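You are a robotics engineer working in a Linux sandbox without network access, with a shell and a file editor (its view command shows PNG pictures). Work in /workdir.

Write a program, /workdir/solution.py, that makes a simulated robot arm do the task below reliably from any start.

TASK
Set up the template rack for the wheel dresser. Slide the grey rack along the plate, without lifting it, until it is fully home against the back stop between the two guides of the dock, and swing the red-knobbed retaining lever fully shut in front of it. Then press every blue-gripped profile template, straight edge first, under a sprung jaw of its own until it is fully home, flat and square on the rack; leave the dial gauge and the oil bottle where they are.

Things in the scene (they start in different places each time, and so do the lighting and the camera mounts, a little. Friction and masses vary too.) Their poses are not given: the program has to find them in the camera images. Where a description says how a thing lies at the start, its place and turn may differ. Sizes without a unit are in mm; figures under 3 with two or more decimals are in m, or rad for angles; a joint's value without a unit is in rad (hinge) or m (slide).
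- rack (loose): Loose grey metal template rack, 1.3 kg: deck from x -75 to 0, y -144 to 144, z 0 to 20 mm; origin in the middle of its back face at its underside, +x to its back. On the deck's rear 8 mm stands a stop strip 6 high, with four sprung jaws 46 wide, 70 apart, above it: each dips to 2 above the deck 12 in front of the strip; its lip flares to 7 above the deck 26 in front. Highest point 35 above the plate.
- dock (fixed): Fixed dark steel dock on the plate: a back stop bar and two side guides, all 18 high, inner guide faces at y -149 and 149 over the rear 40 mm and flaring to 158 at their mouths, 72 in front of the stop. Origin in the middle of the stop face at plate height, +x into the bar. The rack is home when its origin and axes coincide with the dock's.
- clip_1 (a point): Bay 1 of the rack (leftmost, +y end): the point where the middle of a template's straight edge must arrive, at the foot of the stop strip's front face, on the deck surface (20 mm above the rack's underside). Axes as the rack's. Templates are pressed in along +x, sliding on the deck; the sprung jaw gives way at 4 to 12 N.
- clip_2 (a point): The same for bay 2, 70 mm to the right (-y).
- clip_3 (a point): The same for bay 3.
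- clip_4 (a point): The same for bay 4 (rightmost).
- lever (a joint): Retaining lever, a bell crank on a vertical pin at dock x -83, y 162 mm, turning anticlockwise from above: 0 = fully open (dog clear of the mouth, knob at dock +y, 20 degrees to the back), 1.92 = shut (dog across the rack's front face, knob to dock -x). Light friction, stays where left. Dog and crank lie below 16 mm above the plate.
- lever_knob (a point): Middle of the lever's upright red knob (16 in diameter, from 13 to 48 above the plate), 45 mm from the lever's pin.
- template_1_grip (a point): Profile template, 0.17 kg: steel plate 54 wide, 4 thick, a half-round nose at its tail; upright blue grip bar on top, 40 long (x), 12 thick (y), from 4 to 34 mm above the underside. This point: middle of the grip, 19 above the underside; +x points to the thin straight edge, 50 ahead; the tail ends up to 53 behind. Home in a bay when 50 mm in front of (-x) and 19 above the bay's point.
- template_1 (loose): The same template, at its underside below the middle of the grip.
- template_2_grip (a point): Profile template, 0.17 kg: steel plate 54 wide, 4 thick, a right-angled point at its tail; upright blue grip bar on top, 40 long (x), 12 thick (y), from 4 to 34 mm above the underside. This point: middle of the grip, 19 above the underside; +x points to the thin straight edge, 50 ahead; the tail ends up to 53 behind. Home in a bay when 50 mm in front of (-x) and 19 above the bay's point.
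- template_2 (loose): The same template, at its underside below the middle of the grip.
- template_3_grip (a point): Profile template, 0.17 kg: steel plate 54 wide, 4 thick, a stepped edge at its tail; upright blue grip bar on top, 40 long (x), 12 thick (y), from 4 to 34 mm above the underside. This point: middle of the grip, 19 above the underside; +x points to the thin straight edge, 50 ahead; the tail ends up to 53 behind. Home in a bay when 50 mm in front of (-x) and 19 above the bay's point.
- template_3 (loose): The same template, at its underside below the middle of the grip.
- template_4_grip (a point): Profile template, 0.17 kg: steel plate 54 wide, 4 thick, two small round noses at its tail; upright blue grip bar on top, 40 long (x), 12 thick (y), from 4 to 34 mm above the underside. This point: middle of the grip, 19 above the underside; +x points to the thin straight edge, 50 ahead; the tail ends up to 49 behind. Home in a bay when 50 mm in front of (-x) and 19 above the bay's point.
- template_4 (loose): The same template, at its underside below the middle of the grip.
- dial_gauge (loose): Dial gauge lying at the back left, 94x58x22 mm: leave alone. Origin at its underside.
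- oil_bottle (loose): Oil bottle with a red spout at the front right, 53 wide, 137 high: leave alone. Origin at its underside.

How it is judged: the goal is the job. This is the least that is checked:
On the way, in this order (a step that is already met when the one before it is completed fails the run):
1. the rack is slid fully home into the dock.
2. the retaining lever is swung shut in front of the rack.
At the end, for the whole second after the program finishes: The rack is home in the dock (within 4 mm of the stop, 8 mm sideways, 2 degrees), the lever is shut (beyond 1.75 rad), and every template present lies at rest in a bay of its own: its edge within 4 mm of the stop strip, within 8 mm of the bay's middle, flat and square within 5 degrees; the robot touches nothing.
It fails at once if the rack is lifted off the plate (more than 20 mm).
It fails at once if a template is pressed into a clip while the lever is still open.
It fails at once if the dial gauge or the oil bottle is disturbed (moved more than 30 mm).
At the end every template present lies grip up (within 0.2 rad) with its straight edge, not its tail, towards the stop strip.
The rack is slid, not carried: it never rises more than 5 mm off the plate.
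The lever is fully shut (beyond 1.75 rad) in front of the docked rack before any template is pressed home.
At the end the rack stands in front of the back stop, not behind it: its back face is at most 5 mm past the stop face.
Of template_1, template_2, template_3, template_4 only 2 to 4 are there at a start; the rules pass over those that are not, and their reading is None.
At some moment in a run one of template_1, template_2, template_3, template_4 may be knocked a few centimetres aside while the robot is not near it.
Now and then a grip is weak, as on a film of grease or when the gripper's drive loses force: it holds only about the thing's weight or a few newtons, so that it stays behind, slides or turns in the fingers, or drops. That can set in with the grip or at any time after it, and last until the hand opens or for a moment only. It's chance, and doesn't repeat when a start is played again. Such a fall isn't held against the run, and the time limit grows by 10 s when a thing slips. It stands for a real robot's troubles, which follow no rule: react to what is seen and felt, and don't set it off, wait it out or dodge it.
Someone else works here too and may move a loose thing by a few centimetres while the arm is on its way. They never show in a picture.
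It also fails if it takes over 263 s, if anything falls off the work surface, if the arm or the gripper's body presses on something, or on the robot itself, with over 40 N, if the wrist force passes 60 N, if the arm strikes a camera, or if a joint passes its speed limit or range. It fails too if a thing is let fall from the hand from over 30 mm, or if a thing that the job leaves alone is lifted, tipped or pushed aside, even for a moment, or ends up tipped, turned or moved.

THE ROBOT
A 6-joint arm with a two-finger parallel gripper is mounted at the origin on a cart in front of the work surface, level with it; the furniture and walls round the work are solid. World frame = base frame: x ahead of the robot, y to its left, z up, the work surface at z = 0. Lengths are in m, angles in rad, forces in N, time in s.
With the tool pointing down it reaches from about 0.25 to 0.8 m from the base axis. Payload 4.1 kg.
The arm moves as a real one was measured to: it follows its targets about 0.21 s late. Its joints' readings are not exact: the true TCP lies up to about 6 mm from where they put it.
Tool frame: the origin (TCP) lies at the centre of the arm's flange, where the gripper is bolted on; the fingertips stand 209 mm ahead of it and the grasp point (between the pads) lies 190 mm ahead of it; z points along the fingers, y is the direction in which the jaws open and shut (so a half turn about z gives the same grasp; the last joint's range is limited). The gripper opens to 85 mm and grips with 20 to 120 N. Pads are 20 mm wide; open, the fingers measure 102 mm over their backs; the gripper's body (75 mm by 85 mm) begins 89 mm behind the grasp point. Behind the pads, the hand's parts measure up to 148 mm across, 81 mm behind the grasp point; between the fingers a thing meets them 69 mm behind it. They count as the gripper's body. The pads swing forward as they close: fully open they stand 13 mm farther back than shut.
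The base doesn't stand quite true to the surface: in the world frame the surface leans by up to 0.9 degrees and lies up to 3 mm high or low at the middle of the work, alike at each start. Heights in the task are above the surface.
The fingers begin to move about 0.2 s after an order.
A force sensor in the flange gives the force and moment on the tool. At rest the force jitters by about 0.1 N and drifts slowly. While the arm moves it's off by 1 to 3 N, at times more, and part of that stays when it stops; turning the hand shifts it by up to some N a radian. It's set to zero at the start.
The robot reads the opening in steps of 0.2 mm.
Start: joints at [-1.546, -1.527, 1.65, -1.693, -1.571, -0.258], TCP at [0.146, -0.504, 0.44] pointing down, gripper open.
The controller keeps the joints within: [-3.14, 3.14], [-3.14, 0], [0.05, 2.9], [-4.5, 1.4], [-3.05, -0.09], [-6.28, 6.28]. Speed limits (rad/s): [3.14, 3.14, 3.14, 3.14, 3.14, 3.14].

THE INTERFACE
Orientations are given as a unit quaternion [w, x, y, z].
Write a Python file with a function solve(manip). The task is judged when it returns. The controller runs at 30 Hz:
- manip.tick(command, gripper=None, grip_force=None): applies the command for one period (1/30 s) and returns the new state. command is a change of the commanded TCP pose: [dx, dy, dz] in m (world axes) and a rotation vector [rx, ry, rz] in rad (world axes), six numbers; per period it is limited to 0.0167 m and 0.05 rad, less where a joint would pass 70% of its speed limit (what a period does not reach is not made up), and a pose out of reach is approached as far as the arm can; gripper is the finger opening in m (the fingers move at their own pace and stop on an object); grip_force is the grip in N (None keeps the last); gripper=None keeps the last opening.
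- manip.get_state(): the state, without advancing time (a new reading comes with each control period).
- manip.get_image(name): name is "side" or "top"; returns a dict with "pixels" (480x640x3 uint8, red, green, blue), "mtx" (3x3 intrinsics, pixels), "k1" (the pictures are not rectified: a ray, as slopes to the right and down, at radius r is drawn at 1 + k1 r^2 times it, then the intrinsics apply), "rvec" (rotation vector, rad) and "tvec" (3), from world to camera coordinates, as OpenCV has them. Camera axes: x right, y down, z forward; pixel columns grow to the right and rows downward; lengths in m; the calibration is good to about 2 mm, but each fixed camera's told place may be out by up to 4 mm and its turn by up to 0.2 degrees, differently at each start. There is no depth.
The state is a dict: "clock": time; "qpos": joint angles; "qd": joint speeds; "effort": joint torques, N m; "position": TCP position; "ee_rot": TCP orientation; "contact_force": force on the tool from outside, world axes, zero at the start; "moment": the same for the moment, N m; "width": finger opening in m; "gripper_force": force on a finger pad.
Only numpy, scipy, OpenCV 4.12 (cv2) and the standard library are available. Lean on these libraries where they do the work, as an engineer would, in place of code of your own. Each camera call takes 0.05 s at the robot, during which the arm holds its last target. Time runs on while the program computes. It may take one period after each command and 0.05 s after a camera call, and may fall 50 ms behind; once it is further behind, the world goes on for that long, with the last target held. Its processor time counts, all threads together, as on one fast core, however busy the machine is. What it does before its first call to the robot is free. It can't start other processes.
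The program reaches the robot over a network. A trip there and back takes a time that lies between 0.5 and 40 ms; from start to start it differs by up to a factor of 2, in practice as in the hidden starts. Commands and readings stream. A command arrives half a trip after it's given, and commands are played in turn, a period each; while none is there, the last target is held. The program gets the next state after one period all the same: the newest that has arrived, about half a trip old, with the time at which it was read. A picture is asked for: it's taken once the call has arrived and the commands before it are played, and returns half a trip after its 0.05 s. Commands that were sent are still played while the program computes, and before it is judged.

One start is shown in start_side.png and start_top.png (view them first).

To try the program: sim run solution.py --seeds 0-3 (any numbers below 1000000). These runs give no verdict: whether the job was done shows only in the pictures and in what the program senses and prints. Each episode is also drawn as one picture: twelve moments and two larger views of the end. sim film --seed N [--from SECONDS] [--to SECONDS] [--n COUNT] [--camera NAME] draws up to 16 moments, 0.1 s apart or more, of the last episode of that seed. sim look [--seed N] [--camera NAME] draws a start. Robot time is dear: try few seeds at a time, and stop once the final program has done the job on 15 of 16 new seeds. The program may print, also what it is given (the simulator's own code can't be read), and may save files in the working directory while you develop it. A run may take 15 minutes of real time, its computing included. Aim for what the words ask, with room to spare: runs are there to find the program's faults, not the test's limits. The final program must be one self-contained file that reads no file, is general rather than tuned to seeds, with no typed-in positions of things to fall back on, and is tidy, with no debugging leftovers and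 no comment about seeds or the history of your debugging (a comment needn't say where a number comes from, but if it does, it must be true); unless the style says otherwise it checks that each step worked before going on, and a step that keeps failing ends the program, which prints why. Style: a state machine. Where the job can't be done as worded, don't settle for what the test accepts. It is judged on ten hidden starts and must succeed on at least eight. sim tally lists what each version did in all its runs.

View /workdir/start_side.png

View /workdir/start_top.png

```bash
cd /workdir; ls -la; sim --help; sim run --help; sim look --help; sim film --help; nproc; python3 -c "import cv2,scipy,numpy;print(cv2.__version__,scipy.__version__,numpy.__version__)"; python3 -c "import matplotlib"
```

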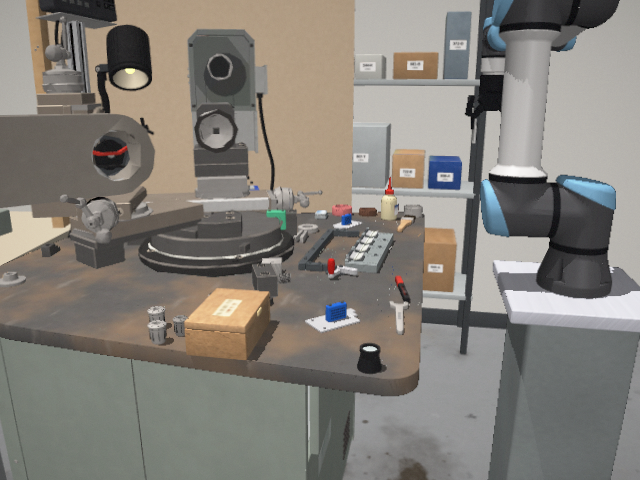

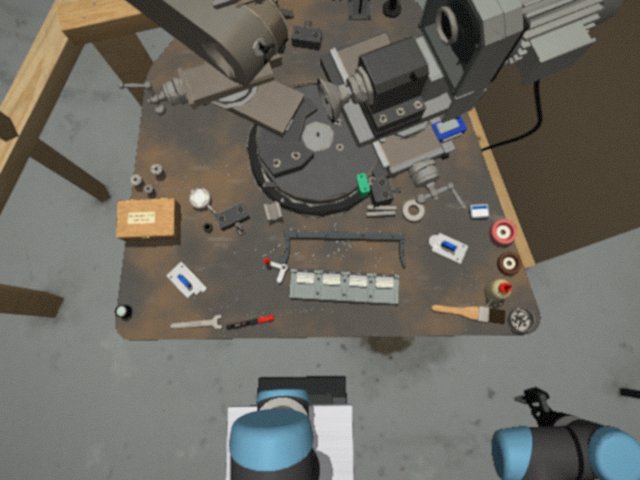

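```text
total 924
drwxr-xr-x  3 agent agent   4096 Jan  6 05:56 .
drwxr-xr-x 23 root  root    4096 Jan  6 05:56 ..
drwxr-xr-x  2 agent agent   4096 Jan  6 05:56 pics
-rw-r--r--  1 agent agent 422120 Jan  1  1970 start_side.png
-rw-r--r--  1 agent agent 504166 Jan  1  1970 start_top.png
usage: sim [-h] {run,look,film,tally} ...

positional arguments:
  {run,look,film,tally}

options:
  -h, --help            show this help message and exit
usage: sim run [-h] [--seeds SEEDS] [--film] program

positional arguments:
  program

options:
  -h, --help     show this help message and exit
  --seeds SEEDS
  --film
usage: sim look [-h] [--seed SEED] [--camera CAMERA]

options:
  -h, --help       show this help message and exit
  --seed SEED
  --camera CAMERA
usage: sim film [-h] [--seed SEED] [--from START] [--to STOP] [--n N]
                [--camera CAMERA]

options:
  -h, --help       show this help message and exit
  --seed SEED
  --from START
  --to STOP
  --n N
  --camera CAMERA
4
4.12.0 1.16.1 2.3.5
Traceback (most recent call last):
  File "<string>", line 1, in <module>
    import matplotlib
ModuleNotFoundError: No module named 'matplotlib'
```

```bash
cd /workdir; mkdir -p data; cat > grab.py <<'E'
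import numpy as np, pickle, os, glob
def solve(manip):
    s=manip.get_state()
    d={n:[manip.get_image(n) for _ in range(4)] for n in ('top','side')}
    key=int(abs(d['top'][0]['tvec'][0])*1e7)
    print('KEY',key); print(s)
    for n in d:
        print(n,{k:np.round(v,4).tolist() for k,v in d[n][0].items() if k!='pixels'})
    pickle.dump(d,open(f'data/k{key}.pkl','wb'))
E
time sim run grab.py --seeds 0-7 | tee grab.log; ls data pics
```

```text
seed 0: ran (1.88 s)
  peaks (forces smoothed over 0.04 s; joint_speed as a share of its limit): {'wrist_N': 0.03, 'joint_speed': 0.0}
  printed:
    KEY 775629
    {'clock': 0.0, 'qpos': array([-1.546104, -1.527108,  1.649604, -1.6932  , -1.5708  , -0.258108]), 'qd': array([ 4.39635817e-04, -2.40353467e-04, -2.09337787e-04, -6.22132303e-04,
           -3.37762955e-04,  2.75100987e-05]), 'effort': array([ 4.08948426e-01, -2.54033410e+01, -2.29491361e+01, -2.53550292e+00,
            1.21630827e-02,  8.22302019e-03]), 'position': array([ 0.14649171, -0.50415187,  0.43966081]), 'ee_rot': array([-3.50827661e-05,  7.99701766e-01, -6.00397438e-01, -3.00604706e-05]), 'contact_force': array([0., 0., 0.]), 'moment': array([-5.33934054e-05, -7.51262272e-04,  4.54446361e-04]), 'gripper_force': 0.0, 'width': 0.085478}
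    top {'mtx': [[505.5491, 0.0, 324.7117], [0.0, 505.5491, 235.8318], [0.0, 0.0, 1.0]], 'k1': 0.0257, 'rvec': [2.1329, -2.122, 0.2129], 'tvec': [-0.0776, 0.5832, 1.2521]}
    side {'mtx': [[534.6367, 0.0, 311.6008], [0.0, 534.6367, 239.9982], [0.0, 0.0, 1.0]], 'k1': -0.0661, 'rvec': [0.2124, -2.3725, 1.8667], 'tvec': [0.5394, 0.095, 1.1524]}
seed 1: ran (1.93 s)
  peaks (forces smoothed over 0.04 s; joint_speed as a share of its limit): {'wrist_N': 0.03, 'joint_speed': 0.0}
  printed:
    KEY 842914
    {'clock': 0.0, 'qpos': array([-1.546104, -1.527096,  1.649604, -1.6932  , -1.5708  , -0.258096]), 'qd': array([ 1.14328876e-05,  6.14997340e-05, -1.18009484e-04, -3.90191113e-04,
            8.53792137e-04,  5.67803861e-04]), 'effort': array([ 4.13399981e-01, -2.54302595e+01, -2.29389761e+01, -2.53245437e+00,
            3.48472166e-02,  1.91281126e-02]), 'position': array([ 0.14649179, -0.50415519,  0.43965471]), 'ee_rot': array([-3.97903691e-05,  7.99698163e-01, -6.00402236e-01, -3.37804628e-05]), 'contact_force': array([0., 0., 0.]), 'moment': array([0.00870756, 0.0058047 , 0.0032811 ]), 'gripper_force': 0.0, 'width': 0.085478}
    top {'mtx': [[505.5491, 0.0, 324.7117], [0.0, 505.5491, 235.8318], [0.0, 0.0, 1.0]], 'k1': 0.0257, 'rvec': [2.1236, -2.1619, 0.1926], 'tvec': [-0.0843, 0.5558, 1.2623]}
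    side {'mtx': [[534.6367, 0.0, 311.6008], [0.0, 534.6367, 239.9982], [0.0, 0.0, 1.0]], 'k1': -0.0661, 'rvec': [0.2018, -2.4066, 1.8509], 'tvec': [0.5376, 0.0913, 1.1716]}
seed 2: ran (1.96 s)
  peaks (forces smoothed over 0.04 s; joint_speed as a share of its limit): {'wrist_N': 0.03, 'joint_speed': 0.0}
  printed:
    KEY 710480
    {'clock': 0.0, 'qpos': array([-1.546092, -1.527096,  1.649604, -1.6932  , -1.5708  , -0.258096]), 'qd': array([-6.57856121e-05, -3.25107948e-04,  8.04531319e-04, -1.41005085e-04,
            5.53753222e-04, -4.27803064e-04]), 'effort': array([ 4.09022171e-01, -2.54483545e+01, -2.29499384e+01, -2.53591215e+00,
            1.40257544e-02, -1.47751262e-02]), 'position': array([ 0.14649784, -0.50415343,  0.43965471]), 'ee_rot': array([-3.97901664e-05,  7.99701765e-01, -6.00397438e-01, -3.37807015e-05]), 'contact_force': array([0., 0., 0.]), 'moment': array([-0.00013367,  0.00126502,  0.00095394]), 'gripper_force': 0.0, 'width': 0.085478}
    top {'mtx': [[505.5491, 0.0, 324.7117], [0.0, 505.5491, 235.8318], [0.0, 0.0, 1.0]], 'k1': 0.0257, 'rvec': [2.0969, -2.1576, 0.1991], 'tvec': [-0.071, 0.57, 1.2817]}
    side {'mtx': [[534.6367, 0.0, 311.6008], [0.0, 534.6367, 239.9982], [0.0, 0.0, 1.0]], 'k1': -0.0661, 'rvec': [0.206, -2.3806, 1.8477], 'tvec': [0.5647, 0.0942, 1.1517]}
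seed 3: ran (1.97 s)
  peaks (forces smoothed over 0.04 s; joint_speed as a share of its limit): {'wrist_N': 0.03, 'joint_speed': 0.0}
  printed:
    KEY 788748
    {'clock': 0.0, 'qpos': array([-1.546092, -1.527096,  1.649604, -1.6932  , -1.570788, -0.258096]), 'qd': array([-1.67761176e-04,  2.61730109e-04,  4.78527282e-04, -1.77436354e-05,
            5.62245951e-05, -2.82389252e-04]), 'effort': array([ 3.91840980e-01, -2.54787558e+01, -2.29545630e+01, -2.51288184e+00,
            2.37126628e-02, -2.93198737e-03]), 'position': array([ 0.14649904, -0.5041534 ,  0.43965471]), 'ee_rot': array([-4.35099763e-05,  7.99701765e-01, -6.00397438e-01, -2.90729405e-05]), 'contact_force': array([0., 0., 0.]), 'moment': array([-0.00685498,  0.00107368,  0.00522572]), 'gripper_force': 0.0, 'width': 0.085478}
    top {'mtx': [[505.5491, 0.0, 324.7117], [0.0, 505.5491, 235.8318], [0.0, 0.0, 1.0]], 'k1': 0.0257, 'rvec': [2.1209, -2.1468, 0.1871], 'tvec': [-0.0789, 0.5682, 1.281]}
    side {'mtx': [[534.6367, 0.0, 311.6008], [0.0, 534.6367, 239.9982], [0.0, 0.0, 1.0]], 'k1': -0.0661, 'rvec': [0.2821, -2.3991, 1.8573], 'tvec': [0.547, 0.1123, 1.1473]}
seed 4: ran (1.93 s)
  peaks (forces smoothed over 0.04 s; joint_speed as a share of its limit): {'wrist_N': 0.03, 'joint_speed': 0.0}
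  printed:
    KEY 539338
    {'clock': 0.0, 'qpos': array([-1.546092, -1.527096,  1.649604, -1.6932  , -1.5708  , -0.258096]), 'qd': array([ 6.23153759e-05,  9.89742993e-05,  2.34634102e-04, -6.40818538e-04,
           -1.07248144e-04,  1.74804741e-04]), 'effort': array([ 4.05442175e-01, -2.54642819e+01, -2.29546550e+01, -2.52777155e+00,
           -4.33262774e-03, -1.12215078e-02]), 'position': array([ 0.14649784, -0.50415343,  0.43965471]), 'ee_rot': array([-3.97901664e-05,  7.99701765e-01, -6.00397438e-01, -3.37807015e-05]), 'contact_force': array([0., 0., 0.]), 'moment': array([ 0.00121602, -0.00227436,  0.01064289]), 'gripper_force': 0.0, 'width': 0.085478}
    top {'mtx': [[505.5491, 0.0, 324.7117], [0.0, 505.5491, 235.8318], [0.0, 0.0, 1.0]], 'k1': 0.0257, 'rvec': [2.0471, -2.2026, 0.2153], 'tvec': [-0.0539, 0.594, 1.2443]}
    side {'mtx': [[534.6367, 0.0, 311.6008], [0.0, 534.6367, 239.9982], [0.0, 0.0, 1.0]], 'k1': -0.0661, 'rvec': [0.2739, -2.3889, 1.8727], 'tvec': [0.5511, 0.1317, 1.1604]}
seed 5: ran (1.92 s)
  peaks (forces smoothed over 0.04 s; joint_speed as a share of its limit): {'wrist_N': 0.03, 'joint_speed': 0.0}
  printed:
    KEY 694764
    {'clock': 0.0, 'qpos': array([-1.546092, -1.527108,  1.649604, -1.693212, -1.5708  , -0.258108]), 'qd': array([ 2.98250711e-04,  6.05851515e-04,  1.08876980e-04, -9.17092120e-04,
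            3.69393785e-04,  1.77741778e-05]), 'effort': array([ 4.07472683e-01, -2.55019053e+01, -2.29752160e+01, -2.51831006e+00,
           -9.84221783e-03,  9.56886457e-03]), 'position': array([ 0.14649779, -0.50415131,  0.43966201]), 'ee_rot': array([-3.03748024e-05,  7.99705368e-01, -6.00392640e-01, -2.63408995e-05]), 'contact_force': array([0., 0., 0.]), 'moment': array([-0.01024262, -0.00360244, -0.00087384]), 'gripper_force': 0.0, 'width': 0.085478}
    top {'mtx': [[505.5491, 0.0, 324.7117], [0.0, 505.5491, 235.8318], [0.0, 0.0, 1.0]], 'k1': 0.0257, 'rvec': [2.0847, -2.1605, 0.2181], 'tvec': [-0.0695, 0.5779, 1.276]}
    side {'mtx': [[534.6367, 0.0, 311.6008], [0.0, 534.6367, 239.9982], [0.0, 0.0, 1.0]], 'k1': -0.0661, 'rvec': [0.1862, -2.3959, 1.8523], 'tvec': [0.5494, 0.0797, 1.1553]}
seed 6: ran (1.92 s)
  peaks (forces smoothed over 0.04 s; joint_speed as a share of its limit): {'wrist_N': 0.03, 'joint_speed': 0.0}
  printed:
    KEY 1093046
    {'clock': 0.0, 'qpos': array([-1.546104, -1.527108,  1.649604, -1.6932  , -1.570812, -0.258096]), 'qd': array([-2.04754980e-04,  4.86214280e-04,  4.56379826e-04, -6.89710615e-04,
           -1.98255983e-05,  2.21000790e-04]), 'effort': array([ 3.99058883e-01, -2.54664486e+01, -2.29512966e+01, -2.50853430e+00,
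            3.36717371e-02,  9.19110315e-03]), 'position': array([ 0.14649051, -0.5041519 ,  0.43966081]), 'ee_rot': array([-3.13628041e-05,  7.99698163e-01, -6.00402236e-01, -3.47684645e-05]), 'contact_force': array([0., 0., 0.]), 'moment': array([ 0.00126688, -0.00685453,  0.00472645]), 'gripper_force': 0.0, 'width': 0.085478}
    top {'mtx': [[505.5491, 0.0, 324.7117], [0.0, 505.5491, 235.8318], [0.0, 0.0, 1.0]], 'k1': 0.0257, 'rvec': [2.1549, -2.105, 0.1964], 'tvec': [-0.1093, 0.5602, 1.284]}
    side {'mtx': [[534.6367, 0.0, 311.6008], [0.0, 534.6367, 239.9982], [0.0, 0.0, 1.0]], 'k1': -0.0661, 'rvec': [0.2385, -2.4031, 1.84], 'tvec': [0.5441, 0.0958, 1.1518]}
seed 7: ran (1.86 s)
  peaks (forces smoothed over 0.04 s; joint_speed as a share of its limit): {'wrist_N': 0.03, 'joint_speed': 0.0}
  printed:
    KEY 1017562
    {'clock': 0.0, 'qpos': array([-1.546104, -1.527096,  1.649604, -1.693212, -1.5708  , -0.258108]), 'qd': array([-1.16930919e-04, -2.42650583e-05,  4.43479383e-04, -3.08654366e-04,
            6.91999453e-04, -3.30421054e-04]), 'effort': array([ 4.04909145e-01, -2.54433042e+01, -2.29679351e+01, -2.48895732e+00,
           -1.70356071e-03, -2.85361201e-02]), 'position': array([ 0.14649182, -0.50415639,  0.43965591]), 'ee_rot': array([-3.50827661e-05,  7.99701766e-01, -6.00397438e-01, -3.00604706e-05]), 'contact_force': array([0., 0., 0.]), 'moment': array([ 0.00807754, -0.00281549, -0.00745803]), 'gripper_force': 0.0, 'width': 0.085478}
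    top {'mtx': [[505.5491, 0.0, 324.7117], [0.0, 505.5491, 235.8318], [0.0, 0.0, 1.0]], 'k1': 0.0257, 'rvec': [2.1339, -2.1623, 0.2212], 'tvec': [-0.1018, 0.5645, 1.2529]}
    side {'mtx': [[534.6367, 0.0, 311.6008], [0.0, 534.6367, 239.9982], [0.0, 0.0, 1.0]], 'k1': -0.0661, 'rvec': [0.264, -2.3771, 1.8859], 'tvec': [0.5396, 0.1192, 1.1279]}
8 run
data:
k1017562.pkl
k1093046.pkl
k539338.pkl
k694764.pkl
k710480.pkl
k775629.pkl
k788748.pkl
k842914.pkl

pics:

real	0m46.733s
user	0m0.043s
sys	0m0.004s
```

```bash
cd /workdir; i=0; for k in $(grep KEY grab.log | awk '{print $2}'); do mv data/k$k.pkl data/s$i.pkl; i=$((i+1)); done
cat > vu.py <<'E'
import numpy as np, cv2, pickle
def proj(c,P):
    R=cv2.Rodrigues(np.array(c['rvec'],float))[0]
    q=P@R.T+np.array(c['tvec']); x=q[...,:2]/q[...,2:]
    x=x*(1+c['k1']*(x**2).sum(-1,keepdims=True)); K=np.array(c['mtx'])
    return x*[K[0,0],K[1,1]]+K[:2,2]
def ortho(c,img,z,x0,x1,y0,y1,res):
    X,Y=np.meshgrid(np.arange(x1,x0,-res),np.arange(y1,y0,-res),indexing='ij')
    uv=proj(c,np.stack([X,Y,X*0+z],-1)).astype('f4')
    return cv2.remap(img,uv[...,0],uv[...,1],cv2.INTER_CUBIC)
def load(s): return pickle.load(open(f'data/s{s}.pkl','rb'))
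def avg(l): return np.mean([c['pixels'] for c in l],0).astype('u1')
E
python3 -c "
from vu import *
o=[]
for s in range(8):
    d=load(s); o.append(ortho(d['top'][0],avg(d['top']),.01,.25,.75,-.55,.55,.00125))
    for n in d:
        c=d[n][0];R=cv2.Rodrigues(np.array(c['rvec']))[0];print(n,-R.T@c['tvec'], np.std(d[n][0]['pixels'].astype(float)-d[n][1]['pixels']))
cv2.imwrite('a.png',np.vstack([np.hstack(o[i:i+2]) for i in range(0,8,2)])[...,::-1])
d=load(0)
cv2.imwrite('b.png',np.vstack([cv2.resize(avg(d['top'])[200:340,150:490],None,fx=5,fy=5,interpolation=cv2.INTER_CUBIC),cv2.resize(avg(d['side'])[190:350,150:490],None,fx=5,fy=5,interpolation=cv2.INTER_CUBIC)])[...,::-1])
"
```

View /workdir/a.png

View /workdir/b.png

```text
top [ 0.33851087 -0.06079014  1.33997564] 3.2646154492226303
side [0.33083279 1.17698309 0.36509247] 1.6054491777004196
top [ 0.34073265 -0.07226123  1.33716038] 3.3649948474270137
side [0.34858342 1.18238688 0.38783429] 1.5906372462852323
top [ 0.32551353 -0.0785903   1.36400305] 3.311014474333308
side [0.3530576  1.1760551  0.38257989] 1.5240340228346647
top [ 0.34095013 -0.07918326  1.35919536] 3.2971000677537963
side [0.33062937 1.1726738  0.379177  ] 1.6345410202025679
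top [ 0.34248777 -0.07378675  1.33462845] 3.3171031093994197
side [0.33769837 1.18435081 0.38842982] 1.612819004174707
top [ 0.31656833 -0.07297573  1.36429858] 3.416889359933007
side [0.36049007 1.17225267 0.37257723] 1.6279653457532042
top [ 0.32522797 -0.092203    1.363853  ] 3.4440779860000417
side [0.33472357 1.17024821 0.38776086] 1.6413454140484314
top [ 0.34251767 -0.06231303  1.33325694] 3.51829715781022
side [0.33305454 1.15679168 0.35828763] 1.547007197439955
```

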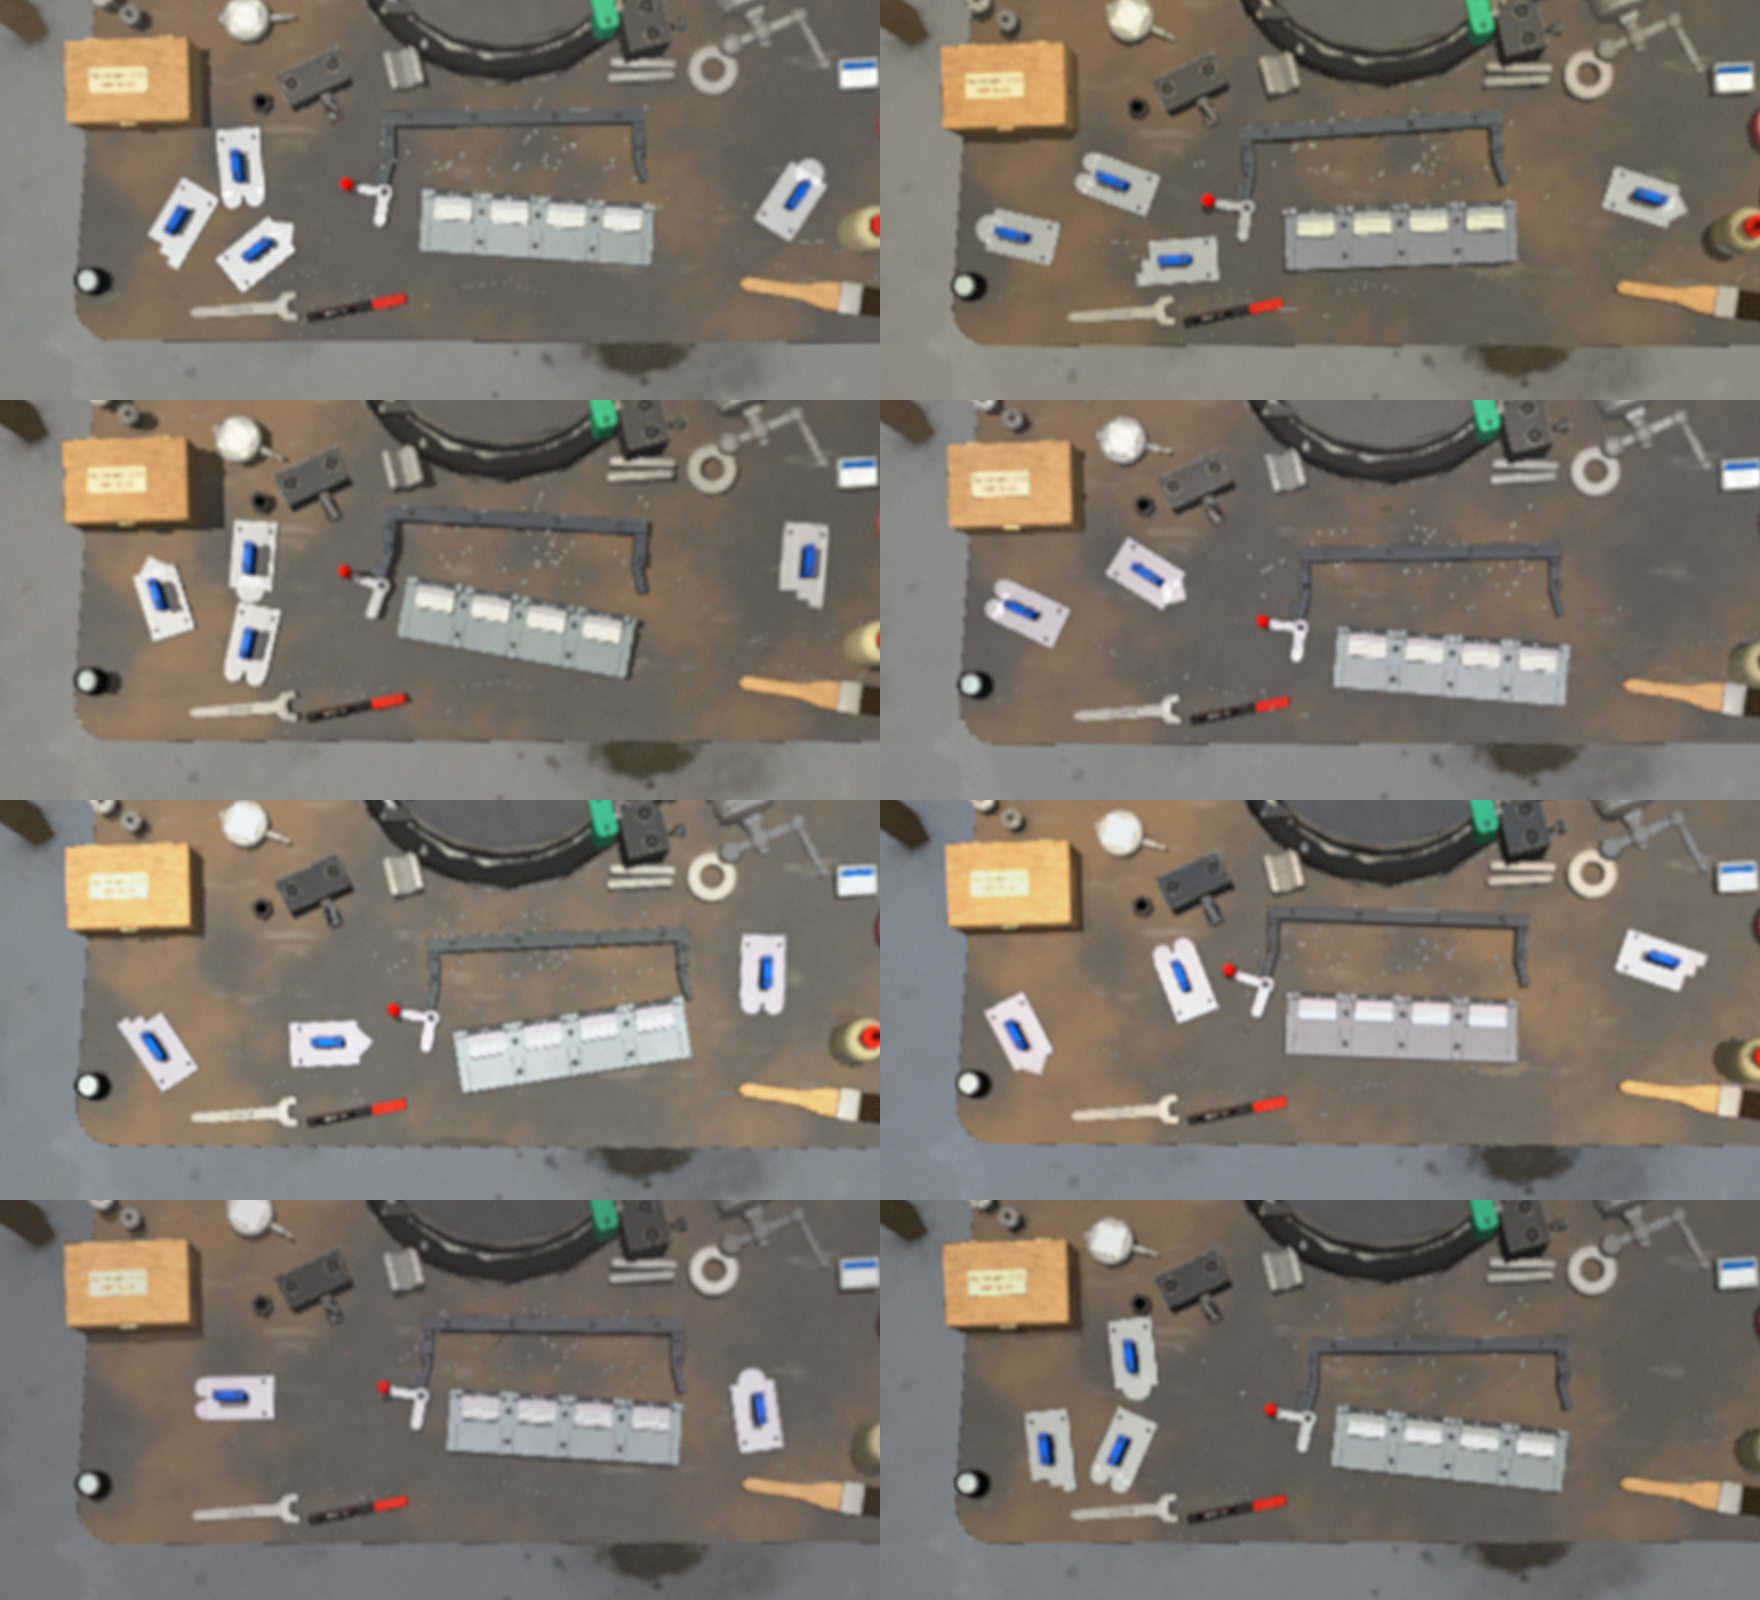

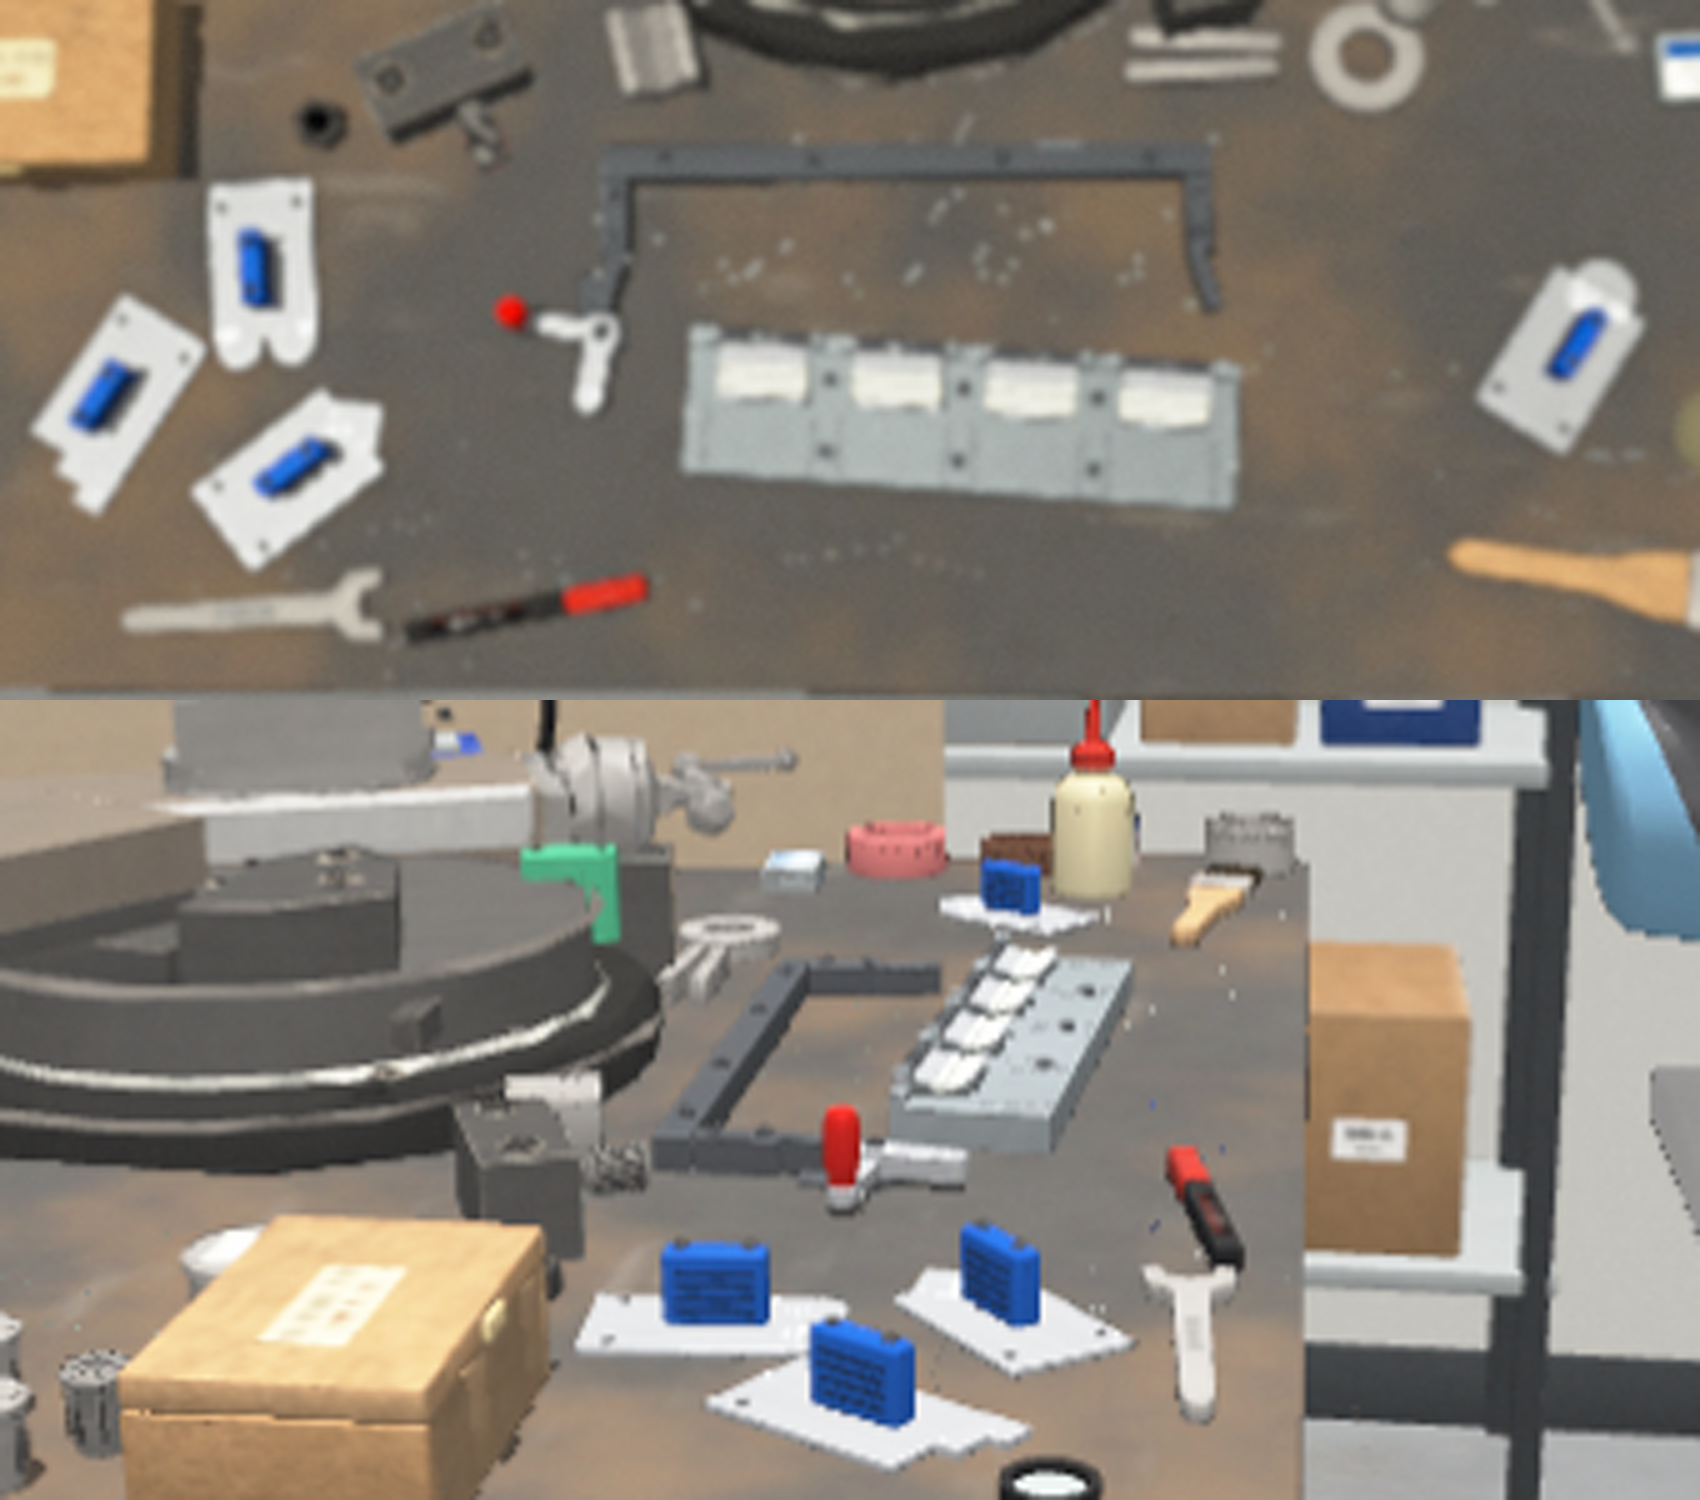

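```bash
cd /workdir; cat > t1.py <<'E'
import numpy as np, pickle, cv2
from scipy.spatial.transform import Rotation as Ro
def solve(m):
    s=m.get_state(); p=s['position'].copy(); R=Ro.from_quat(s['ee_rot'],scalar_first=True); L=[]
    def tick(dp,dr=np.zeros(3),g=None):
        nonlocal p,R,s
        s=m.tick(np.r_[dp,dr],g); p=p+dp; R=Ro.from_rotvec(dr)*R
        L.append(np.r_[s['clock'],p,s['position'],s['contact_force'],s['width'],s['gripper_force']])
    def wait(n,g=None):
        for _ in range(n): tick(np.zeros(3),g=g)
    def move(t,yaw,T,g=None):
        d=np.array(t)-p; r=(Ro.from_euler('xz',[np.pi,yaw])*R.inv()).as_rotvec(); n=int(T*30)
        u=np.linspace(0,1,n+1); u=u*u*(3-2*u)
        for k in np.diff(u): tick(d*k,r*k,g)
        wait(20); print('at',np.round(p,4),np.round((s['position']-p)*1e3,2),np.round(s['contact_force'],2),np.round(s['qpos'],2),np.round((Ro.from_quat(s['ee_rot'],scalar_first=True)*R.inv()).as_rotvec(),4))
    ims=[]
    def snap(): ims.append(np.hstack([m.get_image(n)['pixels'] for n in('top','side')])); 
    def touch(v):
        f0=s['contact_force'].copy(); 
        while s['contact_force'][2]-f0[2]<4 and p[2]>.18: tick(np.array([0,0,-v/30]))
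        k=len(L); wait(14)
        for l in L[k-6:]: print(np.round([l[0],l[3]*1e3,l[6]*1e3,l[9]-f0[2]],2))
    move([.55,-.1,.35],0,2.5,0.0)
    move([.55,-.1,.222],0,1.5); touch(.004); snap()
    move(p+[0,0,.008],0,.5); touch(.008)
    move(p+[0,0,.006],0,.5,.036); touch(.005);snap()
    pickle.dump((m.get_image('side'),s),open('data/h0.pkl','wb'))
    move(p+[0,0,.004],0,.5,.085); touch(.005)
    move([.55,-.1,.33],0,1)
    move([.27,-.12,.33],0,1.5);snap()
    move([.48,.35,.33],np.pi/2,2.5,.036);snap()
    pickle.dump((m.get_image('side'),s),open('data/h1.pkl','wb'))
    np.save('data/L.npy',L); cv2.imwrite('a.png',np.vstack(ims)[...,::-1])
E
sim run t1.py --seeds 0; sim look --seed 0 --camera top; ls pics; python3 -c "
import cv2,glob
for f in glob.glob('pics/*'):print(f,cv2.imread(f).shape)"
```

View /workdir/a.png

```text
seed 0: ran (30.12 s, 0.22 s of it while the program computed)
  peaks (forces smoothed over 0.04 s; joint_speed as a share of its limit): {'wrist_N': 43.8, 'joint_speed': 0.29}
  printed:
    at [ 0.55 -0.1   0.35] [-0.02 -0.03  0.  ] [-6.56 -3.27 -0.6 ] [-0.42 -1.4   1.74 -1.91 -1.57 -0.42] [ 0.      0.     -0.0001]
    at [ 0.55  -0.1    0.222] [-0.   -0.    0.02] [-6.79 -3.13  0.03] [-0.42 -1.25  1.92 -2.24 -1.57 -0.42] [0. 0. 0.]
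    [9.7600e+00 2.0427e+02 2.0515e+02 2.0000e-01]
    [9.7900e+00 2.0413e+02 2.0501e+02 1.6000e-01]
    [9.8200e+00 2.0400e+02 2.0488e+02 1.9000e-01]
    [  9.86 203.87 204.76   0.31]
    [  9.89 203.73 204.62   1.37]
    [  9.93 203.6  204.55   5.55]
    [  9.96 203.6  204.51   8.3 ]
    [  9.99 203.6  204.48  10.71]
    [ 10.02 203.6  204.46  12.55]
    [ 10.06 203.6  204.44  14.73]
    [ 10.09 203.6  204.43  16.03]
    [ 10.12 203.6  204.42  16.66]
    [ 10.16 203.6  204.41  17.49]
    [ 10.19 203.6  204.41  18.03]
    [ 10.22 203.6  204.41  18.33]
    [ 10.26 203.6  204.4   18.48]
    [ 10.29 203.6  204.41  18.6 ]
    [ 10.32 203.6  204.4   18.93]
    [ 10.36 203.6  204.4   18.92]
    [ 10.39 203.6  204.4   18.6 ]
    at [ 0.55   -0.1     0.2116] [-0.   -0.   -0.01] [-7.16 -3.   -0.89] [-0.42 -1.23  1.93 -2.27 -1.57 -0.42] [-0. -0.  0.]
    [ 12.68 203.87 205.64   0.85]
    [ 12.72 203.6  205.37   0.71]
    [ 12.75 203.33 205.11   1.4 ]
    [ 12.78 203.07 204.85   1.22]
    [ 12.82 202.8  204.58   3.77]
    [ 12.85 202.53 204.46  12.95]
    [ 12.88 202.53 204.41  18.08]
    [ 12.92 202.53 204.35  23.03]
    [ 12.95 202.53 204.31  27.79]
    [ 12.98 202.53 204.27  31.4 ]
    [ 13.02 202.53 204.25  33.72]
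    [ 13.05 202.53 204.24  35.55]
    [ 13.08 202.53 204.23  37.06]
    [ 13.12 202.53 204.22  37.8 ]
    [ 13.15 202.53 204.22  38.45]
    [ 13.18 202.53 204.21  38.95]
    [ 13.22 202.53 204.21  39.39]
    [ 13.25 202.53 204.2   39.7 ]
    [ 13.28 202.53 204.21  39.81]
    [ 13.32 202.53 204.2   39.89]
    at [ 0.55   -0.1     0.2085] [-0.   -0.   -0.01] [-7.01 -2.72 -0.22] [-0.42 -1.22  1.93 -2.28 -1.57 -0.42] [-0. -0. -0.]
    [ 1.5550e+01  2.0320e+02  2.0432e+02 -1.0000e-01]
    [1.5580e+01 2.0303e+02 2.0414e+02 1.2000e-01]
    [ 15.62 202.87 203.97   0.54]
    [ 1.5650e+01  2.0270e+02  2.0381e+02 -2.0000e-02]
    [ 15.68 202.53 203.65   1.97]
    [ 15.72 202.37 203.56   5.92]
    [ 15.75 202.37 203.51   8.53]
    [ 15.78 202.37 203.47  11.31]
    [ 15.82 202.37 203.42  14.02]
    [ 15.85 202.37 203.4   16.24]
    [ 15.88 202.37 203.37  17.55]
    [ 15.92 202.37 203.35  18.64]
    [ 15.95 202.37 203.36  19.5 ]
    [ 15.98 202.37 203.35  19.98]
    [ 16.02 202.37 203.33  20.46]
    [ 16.05 202.37 203.35  20.68]
    [ 16.08 202.37 203.34  20.91]
    [ 16.12 202.37 203.33  21.04]
    [ 16.15 202.37 203.33  21.19]
    [ 16.18 202.37 203.33  21.31]
    at [ 0.55   -0.1     0.2064] [-0.01  0.   -0.  ] [-6.82 -3.4  -0.22] [-0.42 -1.22  1.93 -2.28 -1.57 -0.42] [0. 0. 0.]
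    [ 20.58 191.37 192.47   0.37]
    [ 20.61 191.2  192.31   0.31]
    [2.0640e+01 1.9103e+02 1.9215e+02 1.6000e-01]
    [2.0680e+01 1.9087e+02 1.9198e+02 2.0000e-02]
    [ 20.71 190.7  191.83   2.93]
    [ 20.74 190.53 191.76   6.11]
    [ 20.78 190.53 191.7    9.06]
    [ 20.81 190.53 191.64  11.68]
    [ 20.84 190.53 191.6   14.2 ]
    [ 20.88 190.53 191.56  16.09]
    [ 20.91 190.53 191.53  17.1 ]
    [ 20.94 190.53 191.52  18.14]
    [ 20.98 190.53 191.5   18.73]
    [ 21.01 190.53 191.49  19.34]
    [ 21.04 190.53 191.49  19.81]
    [ 21.08 190.53 191.48  19.85]
    [ 21.11 190.53 191.48  20.39]
    [ 21.14 190.53 191.47  20.47]
    [ 21.18 190.53 191.48  20.55]
    [ 21.21 190.53 191.47  20.45]
    at [ 0.55 -0.1   0.33] [-0.   -0.   -0.04] [-6.58 -2.73 -0.63] [-0.42 -1.38  1.77 -1.96 -1.57 -0.42] [-0. -0. -0.]
    at [ 0.27 -0.12  0.33] [0.04 0.   0.01] [-6.65 -3.06 -0.11] [-0.89 -2.1   2.36 -1.83 -1.57 -0.89] [-0. -0. -0.]
    at [0.48 0.35 0.33] [-0.02 -0.03  0.  ] [ -4.35 -11.34  -0.02] [ 0.4  -1.3   1.67 -1.94 -1.57 -1.17] [-0.     -0.     -0.0001]
seed 0 drawn, picture: /workdir/pics/film_9_0.png
1 run
picture: /workdir/pics/look_1.png
film_9_0.png
look_1.png
pics/look_1.png (480, 640, 3)
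pics/film_9_0.png (1125, 1200, 3)
```

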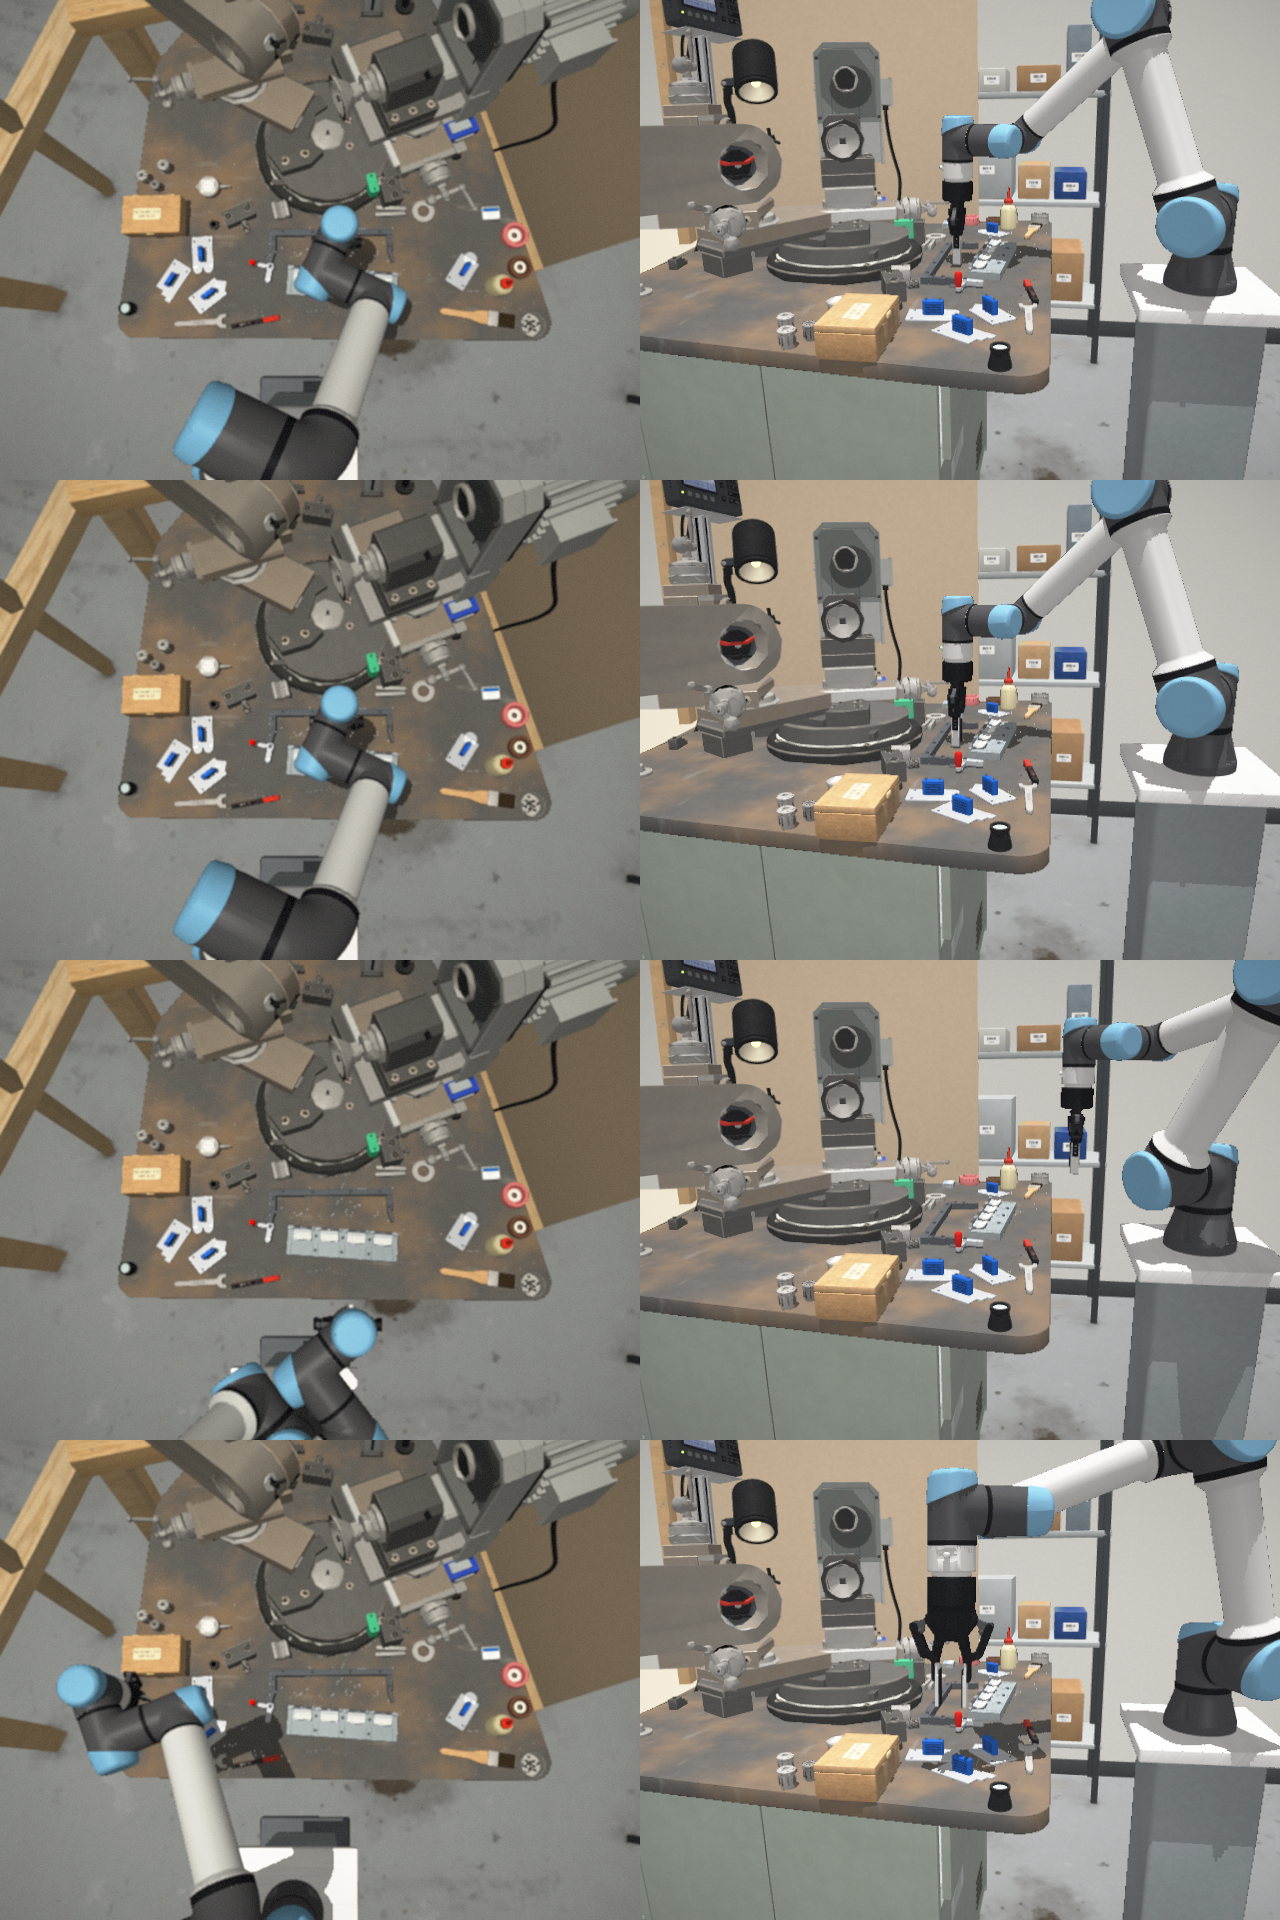

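```bash
cd /workdir; cat > sh.py <<'E'
from vu import *
def unproj(c,uv,z):
    R=cv2.Rodrigues(np.array(c['rvec'],float))[0]; o=-R.T@c['tvec']
    x=cv2.undistortPoints(np.array(uv,float).reshape(-1,1,2),np.array(c['mtx']),np.array([c['k1'],0,0,0])).reshape(-1,2)
    d=np.c_[x,np.ones(len(x))]@R; return o+d*((z-o[2])/d[:,2:])
def patch(c,img,p,a,z,xr,yr,res):
    X,Y=np.meshgrid(np.arange(xr[1],xr[0],-res),np.arange(yr[1],yr[0],-res),indexing='ij')
    uv=proj(c,np.stack([p[0]+X*np.cos(a)-Y*np.sin(a),p[1]+X*np.sin(a)+Y*np.cos(a),X*0+z],-1)).astype('f4')
    return cv2.remap(img,uv[...,0],uv[...,1],cv2.INTER_CUBIC)
if __name__=='__main__':
  o=[]
  for s in range(8):
    d=load(s);c=d['top'][0];im=avg(d['top']);f=im.astype(float)
    n,l,st,ce=cv2.connectedComponentsWithStats((f[...,2]-f[...,0]>60).astype('u1'))
    for i in range(1,n):
        p=unproj(c,ce[i],.022)[0]
        if 30<st[i,4]<200 and .35<p[0]<.62:
            P=unproj(c,np.argwhere(l==i)[:,::-1],.022)[:,:2]; v=np.linalg.eigh(np.cov(P.T))[1][:,1]
            q=patch(c,im,p,np.arctan2(v[1],v[0]),.004,(-.07,.07),(-.04,.04),.0004)[:350,:200].copy()
            q[::25,::5]=(255,0,0);q[::5,::25]=(255,0,0); o.append(q)
  o=o[:24]
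  cv2.imwrite('a.png',np.vstack([np.hstack(o[i:i+8]) for i in range(0,24,8)])[...,::-1])
  c,s=pickle.load(open('data/h1.pkl','rb'))
  Z,X=np.meshgrid(np.arange(0,-.24,-.0003),np.arange(.1,-.1,-.0003),indexing='ij')
  uv=proj(c,s['position']+np.stack([X,X*0,Z],-1)).astype('f4');q=cv2.remap(c['pixels'],uv[...,0],uv[...,1],cv2.INTER_CUBIC)
  for k in range(24): q[int(k*33.33),::5]=(255,0,0)
  for k in range(20): q[::5,int(k*33.33)]=(255,0,0)
  cv2.imwrite('b.png',q[...,::-1])
E
python3 sh.py
```

View /workdir/a.png

View /workdir/b.png

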